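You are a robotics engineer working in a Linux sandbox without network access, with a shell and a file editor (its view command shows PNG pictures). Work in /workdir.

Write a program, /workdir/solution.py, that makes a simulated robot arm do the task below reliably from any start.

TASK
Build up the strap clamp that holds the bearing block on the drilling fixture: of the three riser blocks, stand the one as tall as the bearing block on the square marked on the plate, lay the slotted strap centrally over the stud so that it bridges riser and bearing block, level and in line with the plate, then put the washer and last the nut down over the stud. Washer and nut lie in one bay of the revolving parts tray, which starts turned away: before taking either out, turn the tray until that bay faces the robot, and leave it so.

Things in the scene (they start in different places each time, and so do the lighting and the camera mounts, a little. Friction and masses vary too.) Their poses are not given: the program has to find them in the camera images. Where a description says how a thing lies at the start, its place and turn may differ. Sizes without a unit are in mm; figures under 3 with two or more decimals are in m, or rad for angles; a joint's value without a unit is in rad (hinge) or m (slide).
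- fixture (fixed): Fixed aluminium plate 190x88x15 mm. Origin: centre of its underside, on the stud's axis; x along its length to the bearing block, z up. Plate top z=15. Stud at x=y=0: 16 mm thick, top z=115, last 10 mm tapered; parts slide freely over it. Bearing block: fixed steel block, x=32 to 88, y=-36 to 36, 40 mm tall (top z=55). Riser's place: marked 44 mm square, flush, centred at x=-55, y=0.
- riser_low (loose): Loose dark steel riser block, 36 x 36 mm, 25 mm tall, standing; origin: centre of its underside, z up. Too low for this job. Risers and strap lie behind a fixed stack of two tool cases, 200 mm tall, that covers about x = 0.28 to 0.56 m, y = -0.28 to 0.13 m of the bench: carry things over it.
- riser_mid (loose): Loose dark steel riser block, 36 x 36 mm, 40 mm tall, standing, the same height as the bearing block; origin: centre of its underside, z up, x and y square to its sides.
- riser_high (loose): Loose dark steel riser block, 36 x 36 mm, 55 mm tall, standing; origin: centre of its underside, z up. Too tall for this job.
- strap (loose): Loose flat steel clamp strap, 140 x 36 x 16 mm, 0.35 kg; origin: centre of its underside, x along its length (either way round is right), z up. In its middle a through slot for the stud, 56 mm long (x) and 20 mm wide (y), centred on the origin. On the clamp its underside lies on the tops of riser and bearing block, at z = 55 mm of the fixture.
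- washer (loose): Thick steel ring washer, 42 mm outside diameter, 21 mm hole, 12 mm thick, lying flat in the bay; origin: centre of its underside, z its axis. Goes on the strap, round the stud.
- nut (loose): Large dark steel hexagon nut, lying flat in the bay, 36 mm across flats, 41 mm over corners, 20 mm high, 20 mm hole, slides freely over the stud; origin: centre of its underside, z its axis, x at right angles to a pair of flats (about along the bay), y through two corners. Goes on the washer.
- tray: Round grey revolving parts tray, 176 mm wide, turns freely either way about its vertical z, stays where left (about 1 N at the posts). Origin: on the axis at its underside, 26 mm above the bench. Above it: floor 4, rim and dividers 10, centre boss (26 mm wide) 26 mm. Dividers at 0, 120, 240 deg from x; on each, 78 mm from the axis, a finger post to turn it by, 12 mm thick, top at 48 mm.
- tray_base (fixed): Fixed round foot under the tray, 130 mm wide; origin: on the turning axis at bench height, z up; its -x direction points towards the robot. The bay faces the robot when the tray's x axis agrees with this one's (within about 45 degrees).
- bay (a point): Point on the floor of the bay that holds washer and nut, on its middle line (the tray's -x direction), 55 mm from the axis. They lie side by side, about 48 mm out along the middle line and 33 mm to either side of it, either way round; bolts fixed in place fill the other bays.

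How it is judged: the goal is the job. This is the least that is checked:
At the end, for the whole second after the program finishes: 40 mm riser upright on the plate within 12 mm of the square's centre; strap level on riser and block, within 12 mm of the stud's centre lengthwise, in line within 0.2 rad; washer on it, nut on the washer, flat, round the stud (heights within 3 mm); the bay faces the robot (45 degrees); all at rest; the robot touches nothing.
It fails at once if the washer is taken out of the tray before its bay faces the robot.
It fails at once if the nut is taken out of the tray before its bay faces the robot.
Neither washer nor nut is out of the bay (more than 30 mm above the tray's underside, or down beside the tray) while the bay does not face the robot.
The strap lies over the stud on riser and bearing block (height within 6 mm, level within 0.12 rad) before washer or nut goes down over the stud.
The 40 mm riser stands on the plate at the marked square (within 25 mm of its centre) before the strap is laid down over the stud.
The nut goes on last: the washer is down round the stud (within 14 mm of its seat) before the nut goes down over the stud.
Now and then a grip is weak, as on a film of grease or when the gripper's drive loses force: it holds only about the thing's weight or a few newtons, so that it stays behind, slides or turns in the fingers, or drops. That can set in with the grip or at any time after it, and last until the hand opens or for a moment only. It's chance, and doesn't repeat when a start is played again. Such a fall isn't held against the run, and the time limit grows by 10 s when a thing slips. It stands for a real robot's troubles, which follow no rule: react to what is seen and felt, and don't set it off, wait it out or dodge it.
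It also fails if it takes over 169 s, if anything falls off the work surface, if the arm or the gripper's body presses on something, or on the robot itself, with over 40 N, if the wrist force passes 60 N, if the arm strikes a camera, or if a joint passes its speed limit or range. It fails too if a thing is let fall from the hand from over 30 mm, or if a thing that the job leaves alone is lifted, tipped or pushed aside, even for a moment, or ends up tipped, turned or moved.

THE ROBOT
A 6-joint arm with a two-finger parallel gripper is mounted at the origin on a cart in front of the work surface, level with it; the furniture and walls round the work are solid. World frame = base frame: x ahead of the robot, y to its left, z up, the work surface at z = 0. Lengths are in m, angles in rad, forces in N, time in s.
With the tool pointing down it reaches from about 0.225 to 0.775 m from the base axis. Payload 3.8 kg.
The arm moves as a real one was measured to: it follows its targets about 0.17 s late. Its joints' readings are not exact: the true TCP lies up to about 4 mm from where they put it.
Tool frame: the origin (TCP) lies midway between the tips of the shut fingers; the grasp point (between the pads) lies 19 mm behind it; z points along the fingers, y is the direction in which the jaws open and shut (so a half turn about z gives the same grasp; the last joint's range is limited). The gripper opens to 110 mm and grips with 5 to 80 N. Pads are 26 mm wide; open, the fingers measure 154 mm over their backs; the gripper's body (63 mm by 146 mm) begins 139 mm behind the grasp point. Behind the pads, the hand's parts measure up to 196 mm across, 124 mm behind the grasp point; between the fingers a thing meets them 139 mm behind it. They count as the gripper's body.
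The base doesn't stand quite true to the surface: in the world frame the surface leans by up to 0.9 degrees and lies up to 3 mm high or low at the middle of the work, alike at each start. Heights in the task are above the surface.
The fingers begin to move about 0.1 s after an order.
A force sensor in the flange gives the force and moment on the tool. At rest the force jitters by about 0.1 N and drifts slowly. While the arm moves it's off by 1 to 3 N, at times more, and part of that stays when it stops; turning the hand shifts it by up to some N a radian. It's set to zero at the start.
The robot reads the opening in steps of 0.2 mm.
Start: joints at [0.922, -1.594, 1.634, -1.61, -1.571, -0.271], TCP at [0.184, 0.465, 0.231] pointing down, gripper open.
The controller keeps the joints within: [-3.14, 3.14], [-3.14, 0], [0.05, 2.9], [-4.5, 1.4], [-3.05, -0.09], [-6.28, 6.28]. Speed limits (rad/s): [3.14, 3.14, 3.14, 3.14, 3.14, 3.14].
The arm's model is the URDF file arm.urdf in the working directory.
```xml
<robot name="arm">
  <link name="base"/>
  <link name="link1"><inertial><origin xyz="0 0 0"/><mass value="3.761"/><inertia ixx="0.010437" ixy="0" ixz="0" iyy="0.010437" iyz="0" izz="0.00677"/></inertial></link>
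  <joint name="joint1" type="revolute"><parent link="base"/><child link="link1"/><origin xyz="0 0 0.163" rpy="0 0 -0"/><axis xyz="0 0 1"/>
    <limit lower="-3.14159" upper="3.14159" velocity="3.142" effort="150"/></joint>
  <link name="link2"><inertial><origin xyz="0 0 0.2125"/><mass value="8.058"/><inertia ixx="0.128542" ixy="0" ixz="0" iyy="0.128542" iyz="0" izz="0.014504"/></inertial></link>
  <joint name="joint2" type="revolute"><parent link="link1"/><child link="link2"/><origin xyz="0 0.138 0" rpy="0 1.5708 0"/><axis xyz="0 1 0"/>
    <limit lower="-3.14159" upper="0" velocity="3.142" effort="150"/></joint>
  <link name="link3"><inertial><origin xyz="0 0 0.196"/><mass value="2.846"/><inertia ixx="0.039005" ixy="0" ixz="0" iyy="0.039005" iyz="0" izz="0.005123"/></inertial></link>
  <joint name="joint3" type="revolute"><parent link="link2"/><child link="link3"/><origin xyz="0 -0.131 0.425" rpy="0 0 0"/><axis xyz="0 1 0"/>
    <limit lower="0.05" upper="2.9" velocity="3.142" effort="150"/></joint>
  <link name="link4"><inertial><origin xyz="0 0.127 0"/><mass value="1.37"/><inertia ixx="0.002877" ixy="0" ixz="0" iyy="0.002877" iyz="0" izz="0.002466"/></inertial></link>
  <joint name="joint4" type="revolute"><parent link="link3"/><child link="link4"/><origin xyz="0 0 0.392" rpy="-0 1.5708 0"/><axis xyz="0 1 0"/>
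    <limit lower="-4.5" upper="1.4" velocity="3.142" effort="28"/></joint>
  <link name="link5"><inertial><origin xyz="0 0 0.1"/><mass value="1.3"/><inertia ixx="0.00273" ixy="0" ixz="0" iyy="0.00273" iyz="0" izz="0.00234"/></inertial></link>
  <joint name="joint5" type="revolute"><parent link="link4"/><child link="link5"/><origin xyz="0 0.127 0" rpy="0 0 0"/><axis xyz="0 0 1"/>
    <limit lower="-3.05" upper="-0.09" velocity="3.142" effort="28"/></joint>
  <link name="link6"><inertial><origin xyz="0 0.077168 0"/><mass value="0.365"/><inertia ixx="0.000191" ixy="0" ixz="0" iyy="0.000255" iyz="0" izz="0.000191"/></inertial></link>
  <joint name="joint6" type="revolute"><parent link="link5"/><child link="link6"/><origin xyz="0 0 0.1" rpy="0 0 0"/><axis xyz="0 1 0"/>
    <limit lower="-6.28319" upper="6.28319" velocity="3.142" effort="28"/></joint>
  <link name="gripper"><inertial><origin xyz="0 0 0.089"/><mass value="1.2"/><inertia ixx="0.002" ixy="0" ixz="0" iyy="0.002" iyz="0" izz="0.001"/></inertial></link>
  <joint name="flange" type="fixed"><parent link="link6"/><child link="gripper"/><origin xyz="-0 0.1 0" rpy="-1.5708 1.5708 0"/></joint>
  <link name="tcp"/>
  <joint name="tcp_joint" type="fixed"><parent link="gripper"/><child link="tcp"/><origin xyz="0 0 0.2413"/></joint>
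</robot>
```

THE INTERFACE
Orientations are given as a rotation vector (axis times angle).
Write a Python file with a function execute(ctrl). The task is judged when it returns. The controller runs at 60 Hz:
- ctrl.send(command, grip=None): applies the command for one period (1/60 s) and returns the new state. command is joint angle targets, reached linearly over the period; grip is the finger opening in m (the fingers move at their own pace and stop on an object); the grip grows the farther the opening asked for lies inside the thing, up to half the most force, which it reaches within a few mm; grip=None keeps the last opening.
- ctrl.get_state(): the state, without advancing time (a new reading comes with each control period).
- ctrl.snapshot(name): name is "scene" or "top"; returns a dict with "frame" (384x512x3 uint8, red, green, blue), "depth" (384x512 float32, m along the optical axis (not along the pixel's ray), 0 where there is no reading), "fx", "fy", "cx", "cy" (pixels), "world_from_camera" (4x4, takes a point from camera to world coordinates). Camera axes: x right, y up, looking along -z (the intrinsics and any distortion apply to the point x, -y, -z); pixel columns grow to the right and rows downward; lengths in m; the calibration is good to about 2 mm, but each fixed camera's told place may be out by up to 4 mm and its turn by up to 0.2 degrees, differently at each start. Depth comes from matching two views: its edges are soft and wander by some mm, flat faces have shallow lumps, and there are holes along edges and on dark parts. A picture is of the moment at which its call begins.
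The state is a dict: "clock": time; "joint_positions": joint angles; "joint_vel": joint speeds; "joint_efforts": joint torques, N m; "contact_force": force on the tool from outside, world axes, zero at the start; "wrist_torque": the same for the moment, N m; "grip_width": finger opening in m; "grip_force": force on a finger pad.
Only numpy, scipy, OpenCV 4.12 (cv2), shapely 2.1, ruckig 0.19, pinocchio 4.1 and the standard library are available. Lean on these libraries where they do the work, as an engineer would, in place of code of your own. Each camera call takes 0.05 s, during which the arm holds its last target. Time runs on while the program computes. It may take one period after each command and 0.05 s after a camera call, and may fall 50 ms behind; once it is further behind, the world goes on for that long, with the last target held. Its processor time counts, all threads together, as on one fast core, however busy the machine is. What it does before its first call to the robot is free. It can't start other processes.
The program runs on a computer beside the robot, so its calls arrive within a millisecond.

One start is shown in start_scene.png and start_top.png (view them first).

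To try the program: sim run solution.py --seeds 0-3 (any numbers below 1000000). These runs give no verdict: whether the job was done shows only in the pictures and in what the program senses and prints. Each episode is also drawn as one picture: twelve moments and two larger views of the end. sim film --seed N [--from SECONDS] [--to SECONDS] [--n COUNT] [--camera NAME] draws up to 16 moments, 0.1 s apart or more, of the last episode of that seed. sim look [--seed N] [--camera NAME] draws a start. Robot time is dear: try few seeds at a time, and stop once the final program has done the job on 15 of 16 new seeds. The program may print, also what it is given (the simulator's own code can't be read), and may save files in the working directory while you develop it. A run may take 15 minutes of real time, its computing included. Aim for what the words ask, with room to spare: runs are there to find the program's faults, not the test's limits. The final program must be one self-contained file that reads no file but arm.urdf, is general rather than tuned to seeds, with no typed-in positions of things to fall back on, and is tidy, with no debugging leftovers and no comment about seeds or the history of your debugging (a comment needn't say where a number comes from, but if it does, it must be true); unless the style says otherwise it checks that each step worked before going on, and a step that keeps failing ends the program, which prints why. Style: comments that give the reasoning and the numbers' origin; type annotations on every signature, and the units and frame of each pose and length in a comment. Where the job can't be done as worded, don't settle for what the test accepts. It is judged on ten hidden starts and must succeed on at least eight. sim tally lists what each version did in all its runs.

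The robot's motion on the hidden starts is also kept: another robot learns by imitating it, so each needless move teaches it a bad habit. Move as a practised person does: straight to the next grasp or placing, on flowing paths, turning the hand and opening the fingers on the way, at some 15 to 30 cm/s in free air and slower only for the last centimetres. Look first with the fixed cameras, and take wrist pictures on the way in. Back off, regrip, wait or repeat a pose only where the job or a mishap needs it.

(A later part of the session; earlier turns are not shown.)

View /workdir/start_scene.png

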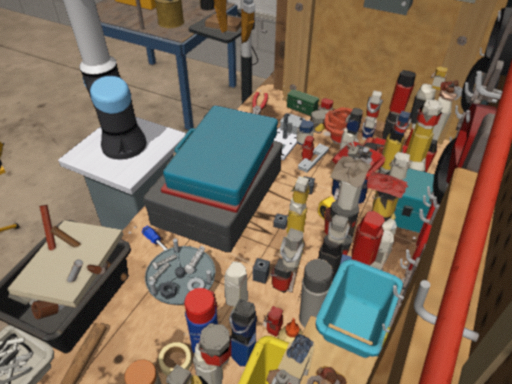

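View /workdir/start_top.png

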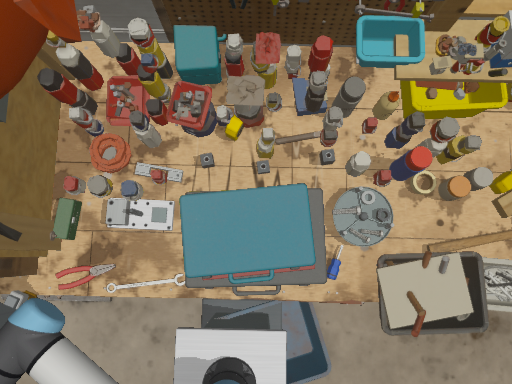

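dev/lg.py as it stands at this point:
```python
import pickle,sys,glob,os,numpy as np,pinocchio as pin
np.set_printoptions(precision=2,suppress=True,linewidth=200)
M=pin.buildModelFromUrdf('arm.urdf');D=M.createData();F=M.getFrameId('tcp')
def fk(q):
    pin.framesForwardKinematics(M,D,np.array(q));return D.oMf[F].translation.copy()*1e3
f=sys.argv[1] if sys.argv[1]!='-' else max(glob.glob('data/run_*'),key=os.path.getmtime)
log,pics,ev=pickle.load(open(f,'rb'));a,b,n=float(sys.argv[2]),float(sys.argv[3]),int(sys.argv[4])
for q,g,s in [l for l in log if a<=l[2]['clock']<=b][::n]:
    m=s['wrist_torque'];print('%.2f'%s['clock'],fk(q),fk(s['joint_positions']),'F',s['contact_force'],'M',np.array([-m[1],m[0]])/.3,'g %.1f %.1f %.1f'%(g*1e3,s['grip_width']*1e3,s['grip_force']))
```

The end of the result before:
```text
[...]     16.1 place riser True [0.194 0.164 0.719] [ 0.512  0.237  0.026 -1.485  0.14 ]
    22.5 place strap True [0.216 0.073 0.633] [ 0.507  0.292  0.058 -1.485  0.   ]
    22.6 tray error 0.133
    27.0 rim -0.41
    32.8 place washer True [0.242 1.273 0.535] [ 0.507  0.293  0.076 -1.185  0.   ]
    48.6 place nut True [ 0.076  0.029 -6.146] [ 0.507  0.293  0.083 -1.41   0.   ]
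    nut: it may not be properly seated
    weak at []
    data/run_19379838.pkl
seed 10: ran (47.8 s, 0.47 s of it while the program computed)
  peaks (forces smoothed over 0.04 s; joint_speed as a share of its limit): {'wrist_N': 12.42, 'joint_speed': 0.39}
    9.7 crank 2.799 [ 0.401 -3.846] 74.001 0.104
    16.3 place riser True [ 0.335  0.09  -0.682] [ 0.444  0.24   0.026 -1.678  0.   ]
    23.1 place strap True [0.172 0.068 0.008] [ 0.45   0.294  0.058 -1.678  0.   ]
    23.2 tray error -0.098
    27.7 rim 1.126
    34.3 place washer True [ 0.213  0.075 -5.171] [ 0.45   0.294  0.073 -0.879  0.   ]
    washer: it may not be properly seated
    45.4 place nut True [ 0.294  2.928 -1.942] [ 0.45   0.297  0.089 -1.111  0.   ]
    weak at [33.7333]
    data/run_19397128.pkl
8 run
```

```bash
cd /workdir; L="python dev/lg.py"; echo S5; $L data/run_19303444.pkl 23.3 24.3 3; echo S6; $L data/run_19353208.pkl 19.9 21.8 6; $L data/run_19353208.pkl 30.9 32.3 4;  echo S9; $L data/run_19379838.pkl 40.6 48.7 12; echo S10;  $L data/run_19397128.pkl 32.6 34.5 5; echo S7;  $L data/run_19367044.pkl 40.3 43 8
```

```text
S5
23.30 [547.66 323.48  57.33] [548.04 323.68  57.09] F [-0.79 -4.41  3.21] M [-1.73 -1.35] g 22.0 33.5 43.4
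23.35 [547.66 323.48  57.33] [547.88 323.63  57.13] F [ 0.64 -4.    0.76] M [-0.44 -0.83] g 22.0 33.5 41.6
23.40 [547.66 323.48  57.33] [547.77 323.58  57.15] F [ 1.5  -3.72 -0.  ] M [ 0.13 -0.51] g 22.0 33.5 40.7
23.45 [547.66 323.48  57.33] [547.69 323.54  57.15] F [ 1.97 -3.37 -0.83] M [ 0.41 -0.42] g 22.0 33.5 40.3
23.50 [547.66 323.48  57.33] [547.63 323.51  57.16] F [ 2.32 -3.54 -0.66] M [ 0.49 -0.48] g 34.9 33.5 40.1
23.55 [547.66 323.48  57.33] [547.61 323.49  57.16] F [ 1.64 -3.42 -1.04] M [ 0.58 -0.44] g 39.2 33.5 40.1
23.65 [547.66 323.48  57.33] [547.02 323.56  57.06] F [-11.82  -4.83   4.76] M [-12.37  -1.41] g 42.0 36.8 7.1
23.70 [547.66 323.48  57.33] [545.85 323.68  56.94] F [-25.5   -7.61  14.07] M [-24.41  -3.99] g 42.0 39.8 15.1
23.75 [547.66 323.48  58.83] [545.26 323.72  57.  ] F [-26.93  -8.54  14.38] M [-26.25  -4.82] g 42.0 41.0 16.2
23.80 [547.66 323.48  61.09] [544.98 323.71  57.15] F [-25.32  -8.15  10.64] M [-25.48  -4.55] g 42.0 41.5 14.9
23.85 [547.66 323.48  65.41] [544.78 323.68  57.59] F [-20.21  -6.4    0.06] M [-21.77  -2.85] g 42.0 41.5 10.6
23.90 [547.66 323.48  72.43] [544.92 323.67  58.82] F [-13.16  -3.91  -0.69] M [-14.64  -1.4 ] g 42.0 41.8 7.1
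23.95 [547.66 323.48  81.72] [545.78 323.62  62.03] F [-4.14 -3.93 -1.53] M [-4.52 -0.85] g 42.0 41.8 2.2
24.00 [546.7  323.55  70.82] [547.   323.52  67.38] F [ 2.   -3.79 -0.7 ] M [ 0.64 -0.81] g 42.0 42.0 0.0
24.05 [546.21 323.59  63.59] [547.87 323.69  72.21] F [ 2.38 -3.8   4.89] M [ 0.76 -0.75] g 54.0 42.0 0.0
24.10 [546.21 323.59  63.59] [547.85 323.8   71.44] F [ 1.76 -3.82  0.8 ] M [ 0.48 -0.68] g 54.0 42.0 0.0
24.15 [546.21 323.59  63.59] [547.01 323.65  68.54] F [-1.77 -4.8   5.08] M [-3.38 -0.65] g 54.0 46.5 4.0
24.20 [546.21 323.59  63.59] [545.44 323.89  67.08] F [-36.85 -11.37  42.48] M [-32.89  -8.11] g 54.0 51.3 26.4
24.25 [546.21 323.59  63.59] [544.79 324.01  66.91] F [-42.11 -13.95  48.89] M [-37.9  -11.02] g 28.0 52.8 30.5
S6
19.91 [527.06 306.66 118.43] [526.79 306.56 121.71] F [-0.94 -4.74 -4.26] M [-0.02 -0.58] g 22.0 30.0 40.0
20.01 [527.06 306.66 116.93] [526.76 306.55 119.26] F [-1.57 -5.26 -3.59] M [-0.03 -0.61] g 22.0 30.0 40.0
20.11 [527.06 306.66 115.43] [526.78 306.56 117.47] F [-1.5  -4.92 -4.05] M [-0.08 -0.57] g 22.0 30.0 40.0
20.21 [527.06 306.66 113.93] [526.78 306.57 115.88] F [-1.39 -5.32 -3.14] M [ 0.05 -0.6 ] g 22.0 30.0 40.0
20.31 [527.12 306.66 112.43] [526.94 306.57 114.45] F [-0.61 -5.81 -2.94] M [ 1.49 -0.7 ] g 22.0 30.2 40.0
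20.41 [527.62 306.63 110.93] [527.24 306.54 113.1 ] F [ 0.65 -5.38 -2.42] M [ 2.75 -0.72] g 22.0 30.2 40.0
20.51 [528.23 306.59 109.43] [527.64 306.52 111.72] F [ 0.41 -5.4  -3.21] M [ 2.84 -0.59] g 22.0 30.2 40.0
20.61 [528.89 306.55 107.93] [527.98 306.48 110.03] F [-1.1  -5.85 -3.41] M [ 1.34 -0.69] g 22.0 30.2 40.0
20.71 [528.96 306.54 106.18] [528.27 306.46 108.37] F [-1.6  -5.18 -4.06] M [-0.07 -0.56] g 22.0 30.0 40.0
20.81 [528.96 306.54  97.93] [528.61 306.47 106.47] F [-1.52 -5.22 -3.13] M [-0.09 -0.6 ] g 22.0 30.0 40.0
20.91 [528.96 306.54  84.22] [528.9  306.54 100.87] F [-2.12 -5.32 -2.74] M [-0.06 -0.55] g 22.0 30.2 40.0
21.01 [528.96 306.54  74.68] [528.84 306.5   90.43] F [-1.99 -6.24 -3.73] M [-0.04 -0.66] g 22.0 30.0 40.0
21.11 [528.96 306.54  68.37] [528.68 306.45  80.12] F [-1.2  -6.24 -3.99] M [-0.04 -0.68] g 22.0 30.0 40.0
21.21 [528.96 306.54  64.19] [528.62 306.41  72.25] F [-1.82 -5.42 -4.99] M [-0.11 -0.62] g 22.0 30.0 40.0
21.31 [528.96 306.54  61.44] [528.6  306.41  66.74] F [-0.87 -5.54 -4.14] M [-0.05 -0.64] g 22.0 30.0 40.0
21.41 [528.96 306.54  59.61] [528.62 306.41  63.03] F [-1.61 -6.01 -3.61] M [ 0.02 -0.65] g 22.0 30.0 40.0
21.51 [528.96 306.54  62.85] [529.15 306.6   62.05] F [-3.45 -5.79  7.78] M [-2.26 -1.35] g 22.0 30.5 40.0
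21.61 [528.96 306.54  62.85] [529.04 306.57  62.43] F [-0.94 -5.35 -0.51] M [ 0.57 -0.32] g 30.2 30.2 40.0
21.71 [528.96 306.54  62.85] [528.9  306.52  62.54] F [-1.12 -5.08 -1.85] M [ 0.3 -0.4] g 42.0 30.2 40.0
30.91 [ 485.21 -368.24   40.52] [ 485.21 -368.24   42.98] F [-3.12 -4.55  0.69] M [-0.32 -0.61] g 54.0 54.0 0.0
30.98 [ 485.21 -368.24   39.52] [ 485.21 -368.24   41.92] F [-3.18 -4.5   0.57] M [-0.32 -0.54] g 54.0 54.0 0.0
31.04 [ 485.21 -368.24   38.52] [ 485.21 -368.23   40.9 ] F [-3.37 -4.53  1.05] M [-0.35 -0.58] g 54.0 54.0 0.0
31.11 [ 485.21 -368.24   37.52] [ 485.21 -368.24   39.89] F [-3.2  -4.49  0.39] M [-0.3  -0.58] g 54.0 54.0 0.0
31.18 [ 485.21 -368.24   36.52] [ 485.22 -368.24   38.89] F [-3.08 -5.03  0.55] M [-0.31 -0.56] g 54.0 54.0 0.1
31.24 [ 485.21 -368.24   35.52] [ 485.25 -368.28   37.94] F [-3.16 -5.33  1.89] M [-0.4  -0.56] g 54.0 54.0 0.8
31.31 [ 485.21 -368.24   34.52] [ 485.31 -368.35   37.06] F [-3.79 -4.34  3.74] M [-0.54 -0.33] g 54.0 54.0 1.5
31.38 [ 485.21 -368.24   37.47] [ 485.33 -368.38   36.38] F [-3.66 -3.85  4.99] M [-0.61 -0.24] g 54.0 54.0 2.2
31.44 [ 485.21 -368.24   37.47] [ 485.31 -368.36   36.77] F [-3.99 -4.13  3.64] M [-0.74 -0.16] g 28.0 54.0 1.6
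31.51 [ 485.21 -368.24   37.47] [ 485.32 -368.37   37.22] F [-3.96 -4.5   2.58] M [-0.73 -0.18] g 28.0 54.0 1.3
31.57 [ 485.21 -368.24   37.47] [ 485.38 -368.41   37.48] F [-2.5  -5.59  1.39] M [ 0.81 -1.48] g 28.0 45.0 0.6
31.64 [ 485.21 -368.24   37.47] [ 485.34 -368.36   37.53] F [-3.48 -4.57  0.69] M [-0.18 -0.58] g 28.0 33.8 40.1
31.71 [ 485.21 -368.24   37.47] [ 485.28 -368.31   37.52] F [-3.15 -5.04  0.6 ] M [-0.09 -0.66] g 35.9 33.5 40.0
31.77 [ 485.21 -368.24   37.47] [ 485.28 -368.3    37.53] F [-3.11 -4.73  0.29] M [-0.11 -0.66] g 45.6 33.5 40.0
31.84 [ 485.21 -368.24   37.47] [ 485.24 -368.27   37.52] F [-3.51 -4.45  0.49] M [-0.73 -0.27] g 48.0 37.2 10.7
31.91 [ 485.21 -368.24   37.47] [ 485.18 -368.23   37.51] F [-5.08 -3.9   1.25] M [-1.45  0.26] g 48.0 44.5 0.7
31.98 [ 485.21 -368.24   38.74] [ 485.15 -368.22   37.51] F [-4.76 -3.62  1.16] M [-1.48  0.25] g 48.0 47.2 0.7
32.04 [ 485.21 -368.24   42.08] [ 485.11 -368.16   37.78] F [-4.33 -3.77  0.56] M [-1.16  0.04] g 48.0 47.8 0.6
32.11 [ 485.21 -368.24   49.94] [ 485.1  -368.13   39.16] F [-3.71 -4.82  0.29] M [-0.46 -0.52] g 48.0 48.0 0.1
32.17 [ 485.21 -368.24   61.88] [ 485.04 -368.06   42.79] F [-3.43 -4.15 -1.66] M [-0.32 -0.46] g 48.0 48.0 0.0
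32.24 [ 485.21 -368.24   77.79] [ 485.03 -368.05   49.74] F [-2.87 -5.41 -1.58] M [-0.26 -0.53] g 48.0 48.0 0.0
S9
40.60 [507.06 292.73 149.79] [506.97 280.48 180.6 ] F [-0.19  1.87 -2.41] M [0.1  0.83] g 22.0 32.2 35.3
40.80 [507.07 292.83 132.15] [506.95 291.5  146.74] F [-0.45  0.86 -1.51] M [0.01 0.17] g 22.0 32.2 35.3
41.00 [507.07 292.83 124.59] [506.94 292.67 130.89] F [-0.43  0.87 -1.34] M [ 0.02 -0.03] g 22.0 32.2 35.3
41.20 [507.07 292.83 121.1 ] [506.97 292.78 123.98] F [ 0.11  0.7  -1.33] M [ 0.03 -0.08] g 22.0 32.2 35.3
41.40 [507.07 292.83 118.1 ] [507.   292.8  120.41] F [-0.18  0.89 -1.17] M [-0.01 -0.03] g 22.0 32.2 35.3
41.60 [507.07 292.83 115.1 ] [507.   292.81 117.36] F [-0.12  0.8  -1.11] M [ 0.   -0.09] g 22.0 32.2 35.3
41.80 [507.07 292.83 112.1 ] [507.   292.81 114.35] F [-0.01  0.95 -1.13] M [ 0.02 -0.06] g 22.0 32.2 35.3
42.00 [507.07 292.83 105.57] [507.02 292.82 111.28] F [-0.17  0.65 -0.68] M [-0.   -0.09] g 22.0 32.2 35.3
42.20 [507.07 292.83  95.52] [507.02 292.82 102.6 ] F [ 0.09  0.79 -1.17] M [-0.  -0.1] g 22.0 32.2 35.3
42.40 [507.07 292.83  91.13] [506.97 292.79  94.63] F [-0.53  1.08 -1.45] M [ 0.02 -0.08] g 22.0 32.2 35.3
42.60 [507.07 292.83  88.13] [506.98 292.8   90.5 ] F [-0.55  0.6  -1.39] M [ 0.02 -0.07] g 22.0 32.2 35.3
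42.80 [507.07 292.83  89.04] [507.14 292.86  88.16] F [-0.27  0.91  1.08] M [0.09 0.05] g 22.0 32.5 35.3
43.00 [507.07 292.83  86.29] [507.07 292.83  88.1 ] F [-1.01  0.66  3.23] M [-0.96 -0.34] g 22.0 32.5 35.3
43.20 [507.07 292.83  86.9 ] [507.03 292.82  87.92] F [ 0.38  0.89 -1.57] M [-0.01 -0.04] g 22.0 32.5 35.3
43.40 [507.07 292.83  87.58] [507.07 292.84  87.67] F [-0.16  0.74 -1.45] M [-0.02 -0.06] g 22.0 32.5 35.3
43.60 [507.07 292.83  87.82] [507.18 292.87  87.25] F [-0.03  0.73  1.32] M [-0.06 -0.06] g 22.0 32.8 35.3
43.80 [507.07 292.83  87.53] [507.17 292.87  87.09] F [-0.86  0.48  2.87] M [-0.83 -0.25] g 22.0 32.8 35.3
44.00 [507.07 292.83  85.78] [507.03 292.82  87.06] F [ 0.16  0.25 -0.53] M [-0.17 -0.2 ] g 22.0 32.8 35.3
44.20 [507.07 292.83  86.51] [507.04 292.82  86.85] F [ 0.18  0.73 -2.06] M [-0.02 -0.12] g 22.0 32.8 35.3
44.40 [507.07 292.83  86.98] [507.17 292.87  86.48] F [0.34 0.93 0.33] M [0.3  0.04] g 22.0 32.8 35.3
44.60 [507.07 292.83  86.71] [507.18 292.87  86.28] F [-0.58  0.82  2.79] M [-0.85 -0.28] g 22.0 32.8 35.3
44.80 [507.07 292.83  84.71] [507.06 292.83  86.18] F [-0.57  0.75  1.31] M [-0.52 -0.25] g 22.0 32.8 35.3
45.00 [507.07 292.83  85.43] [507.04 292.83  86.04] F [ 0.14  1.02 -0.86] M [-0.   -0.01] g 22.0 32.8 35.3
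45.20 [507.07 292.83  86.15] [507.14 292.86  85.67] F [-0.02  0.88 -0.52] M [ 0.19 -0.  ] g 22.0 32.8 35.3
45.40 [507.07 292.83  85.87] [507.19 292.87  85.36] F [-0.46  0.66  2.81] M [-0.64 -0.15] g 22.0 33.0 35.3
45.60 [507.07 292.83  83.87] [507.05 292.83  85.35] F [-0.86  0.46  1.84] M [-0.49 -0.25] g 22.0 33.0 35.3
45.80 [507.07 292.83  84.6 ] [507.03 292.82  85.2 ] F [-0.04  0.27 -0.88] M [ 0.   -0.04] g 22.0 33.0 35.3
46.00 [507.07 292.83  85.32] [507.15 292.86  84.85] F [ 0.32  0.38 -0.31] M [0.22 0.02] g 22.0 33.0 35.3
46.20 [507.07 292.83  85.05] [507.18 292.88  84.53] F [-0.59  0.48  2.68] M [-0.68 -0.21] g 22.0 33.0 35.3
46.40 [507.07 292.83  83.05] [507.05 292.82  84.52] F [-0.6   0.48  1.57] M [-0.51 -0.25] g 22.0 33.0 35.3
46.60 [507.07 292.83  83.78] [507.04 292.82  84.39] F [-0.01  0.92 -0.64] M [-0.01 -0.06] g 22.0 33.0 35.3
46.80 [507.07 292.83  84.51] [507.14 292.86  84.02] F [ 0.    0.86 -0.9 ] M [ 0.19 -0.02] g 22.0 33.0 35.3
47.00 [507.07 292.83  84.22] [507.19 292.88  83.72] F [-0.8   0.81  2.71] M [-0.65 -0.18] g 22.0 33.0 35.3
47.20 [507.07 292.83  82.22] [507.05 292.82  83.7 ] F [-0.27  0.6   1.85] M [-0.55 -0.24] g 22.0 33.0 35.3
47.40 [507.07 292.83  82.95] [507.04 292.83  83.56] F [ 0.35  1.02 -1.02] M [ 0.01 -0.04] g 22.0 33.0 35.3
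47.60 [507.07 292.83  83.73] [507.12 292.85  83.35] F [ 0.16  0.62 -0.78] M [ 0.14 -0.01] g 22.0 33.0 35.3
47.80 [507.07 292.83  83.52] [507.19 292.88  82.97] F [-0.51  0.95  2.86] M [-0.6  -0.18] g 22.0 33.2 35.3
48.00 [507.07 292.83  81.27] [507.1  292.84  82.92] F [-0.63  0.58  2.97] M [-0.73 -0.28] g 22.0 33.2 35.2
48.20 [507.07 292.83  81.97] [507.03 292.81  82.84] F [-0.15  0.67 -1.27] M [-0.03 -0.05] g 22.0 33.2 35.3
48.40 [507.07 292.83  82.71] [507.1  292.85  82.5 ] F [ 0.    0.86 -0.72] M [ 0.08 -0.02] g 22.0 33.2 35.3
48.60 [507.07 292.83  82.72] [507.16 292.86  82.27] F [-0.26  0.96  1.75] M [-0.28 -0.14] g 22.0 33.2 35.3
S10
32.60 [449.8  294.45 111.59] [449.75 294.44 113.87] F [-0.36 -1.77 -0.24] M [-0.07  0.09] g 28.0 37.2 40.0
32.68 [449.8  294.45 107.84] [449.75 294.44 112.6 ] F [-0.07 -1.4  -0.14] M [-0.07  0.04] g 28.0 37.2 40.0
32.77 [449.8  294.45  99.38] [449.84 294.47 110.21] F [-0.67 -1.45  0.21] M [-0.01  0.01] g 28.0 37.2 40.0
32.85 [449.8  294.45  92.77] [449.91 294.5  104.97] F [ 0.41 -1.85 -0.8 ] M [-0.03  0.16] g 28.0 37.2 40.0
32.93 [449.8  294.45  88.09] [449.81 294.46  98.52] F [ 0.8 -2.  -0.5] M [-0.06  0.02] g 28.0 37.2 40.0
33.02 [449.8  294.45  84.77] [449.74 294.43  92.8 ] F [ 0.77 -1.21 -0.78] M [-0.09  0.11] g 28.0 37.2 40.0
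33.10 [449.8  294.45  82.42] [449.7  294.41  88.32] F [ 0.04 -1.63 -0.77] M [-0.01  0.09] g 28.0 37.2 40.0
33.18 [449.8  294.45  80.76] [449.75 294.43  85.05] F [-0.5  -1.72 -0.97] M [0.01 0.06] g 28.0 37.2 40.0
33.27 [449.8  294.45  79.49] [449.7  294.42  82.6 ] F [-0.2  -1.06 -0.74] M [0.   0.06] g 28.0 37.2 40.0
33.35 [449.8  294.45  78.24] [449.72 294.42  80.83] F [-0.64 -1.15 -0.07] M [-0.03  0.08] g 28.0 37.2 40.0
33.43 [449.8  294.45  76.99] [449.73 294.43  79.38] F [-0.25 -1.41 -0.57] M [-0.03  0.09] g 28.0 37.2 40.0
33.52 [449.8  294.45  75.74] [449.74 294.43  78.06] F [ 0.28 -1.21 -0.39] M [-0.02  0.07] g 28.0 37.2 40.0
33.60 [449.8  294.45  74.49] [449.74 294.43  76.79] F [ 0.66 -1.76 -0.54] M [-0.03  0.11] g 28.0 37.2 40.0
33.68 [449.8  294.45  73.24] [449.75 294.43  75.54] F [ 0.36 -1.46 -0.66] M [-0.04  0.13] g 28.0 37.2 40.0
33.77 [449.8  294.45  75.35] [449.88 294.48  74.54] F [ 0.9  -1.39  1.2 ] M [0.18 0.12] g 28.0 36.8 12.5
33.85 [449.8  294.45  74.35] [449.76 294.44  74.56] F [ 0.35 -1.88 -0.42] M [-0.08  0.07] g 28.0 38.5 6.8
33.93 [449.8  294.45  73.1 ] [449.8  294.45  74.55] F [ 0.26 -1.49  1.14] M [-0.41 -0.03] g 28.0 38.5 6.6
34.02 [449.8  294.45  71.85] [449.84 294.46  73.92] F [ 0.18 -2.07  1.15] M [-0.33 -0.12] g 28.0 38.8 6.6
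34.10 [449.8  294.45  70.6 ] [449.83 294.46  72.89] F [ 0.29 -2.26  1.5 ] M [-0.29 -0.05] g 28.0 39.0 6.6
34.18 [449.8  294.45  72.51] [449.99 294.5   71.97] F [-2.42 -2.55 12.36] M [-2.96 -1.17] g 28.0 34.8 40.0
34.27 [449.8  294.45  72.51] [450.06 294.55  72.15] F [-0.61 -2.29  6.06] M [-1.17 -0.41] g 28.0 34.8 40.0
34.35 [449.8  294.45  72.51] [449.99 294.52  72.37] F [ 0.73 -1.3   1.38] M [0.31 0.23] g 37.0 34.5 40.0
34.43 [449.8  294.45  72.51] [449.88 294.49  72.43] F [ 0.49 -2.21  0.7 ] M [0.1  0.21] g 48.0 34.8 36.5
S7
40.30 [ 422.07 -444.96   40.55] [ 422.06 -444.94   40.82] F [-3.46 -0.45  0.35] M [-0.22 -0.09] g 22.0 46.5 0.0
40.43 [ 422.07 -444.96   41.91] [ 422.1 -445.    40.7] F [-3.27 -0.13  1.89] M [-0.5  0.4] g 22.0 34.2 40.0
40.57 [ 422.07 -444.96   53.08] [ 421.96 -444.78   42.2 ] F [-2.78 -0.29 -2.27] M [-0.22 -0.07] g 22.0 33.0 25.5
40.70 [ 422.07 -444.96   59.85] [ 422.   -444.86   51.18] F [-3.12 -0.39 -0.68] M [-0.26 -0.08] g 22.0 33.0 24.4
40.83 [ 422.07 -444.96   55.31] [ 422.19 -445.13   57.19] F [-2.85 -0.36 -0.43] M [-0.25 -0.18] g 22.0 33.0 24.4
40.97 [ 422.07 -444.96   52.55] [ 422.07 -444.96   55.52] F [-2.91 -0.84 -1.38] M [-0.22 -0.12] g 22.0 33.0 24.4
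41.10 [ 422.07 -444.96   50.55] [ 422.03 -444.89   52.98] F [-2.8  -0.93 -0.33] M [-0.22 -0.1 ] g 22.0 33.0 24.4
41.23 [ 422.07 -444.96   48.55] [ 422.03 -444.89   50.83] F [-2.84 -0.79 -0.19] M [-0.23 -0.14] g 22.0 33.0 24.4
41.37 [ 422.07 -444.96   46.55] [ 422.03 -444.89   48.8 ] F [-3.6  -0.56 -0.36] M [-0.27 -0.07] g 22.0 33.0 24.4
41.50 [ 422.07 -444.96   44.55] [ 422.03 -444.89   46.8 ] F [-3.15 -0.43 -0.4 ] M [-0.25 -0.05] g 22.0 33.0 24.4
41.63 [ 422.07 -444.96   42.55] [ 422.03 -444.89   44.8 ] F [-3.3   0.17 -0.56] M [-0.24 -0.02] g 22.0 33.0 24.4
41.77 [ 422.07 -444.96   40.55] [ 422.04 -444.89   42.81] F [-2.87 -0.74 -0.98] M [-0.24 -0.13] g 22.0 33.0 24.4
41.90 [ 422.07 -444.96   38.55] [ 422.07 -444.91   40.86] F [-2.91  0.1   1.99] M [-0.2   0.67] g 22.0 33.0 24.4
42.03 [ 422.07 -444.96   36.55] [ 422.23 -445.05   39.13] F [-2.86 -0.34  2.53] M [0.28 0.34] g 22.0 33.2 24.4
42.17 [ 422.07 -444.96   38.69] [ 422.19 -445.03   37.6 ] F [-2.67 -0.95  1.34] M [ 0.17 -0.36] g 34.9 33.5 24.4
42.30 [ 422.07 -444.96   38.69] [ 422.03 -444.9    38.21] F [-3.18 -0.54 -0.83] M [-0.3 -0.1] g 42.0 35.5 3.7
42.43 [ 422.07 -444.96   38.69] [ 422.07 -444.95   38.6 ] F [-3.92 -0.31 -0.06] M [-0.47  0.21] g 42.5 41.5 0.1
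42.57 [ 422.07 -444.96   38.69] [ 422.05 -444.9    38.64] F [-3.99 -0.01  0.4 ] M [-0.6   0.45] g 46.5 43.0 0.4
42.70 [ 422.07 -444.96   41.87] [ 422.03 -444.86   38.89] F [-3.6   0.02  1.09] M [-0.87  0.6 ] g 46.5 46.2 0.7
42.83 [ 422.07 -444.96   59.61] [ 421.95 -444.78   42.8 ] F [-3.59 -0.58 -1.37] M [-0.29 -0.11] g 46.5 46.5 0.0
42.97 [ 422.   -444.89   92.57] [ 421.95 -444.79   58.46] F [-2.69 -1.06 -2.39] M [-0.33 -0.11] g 46.5 46.5 0.0
```

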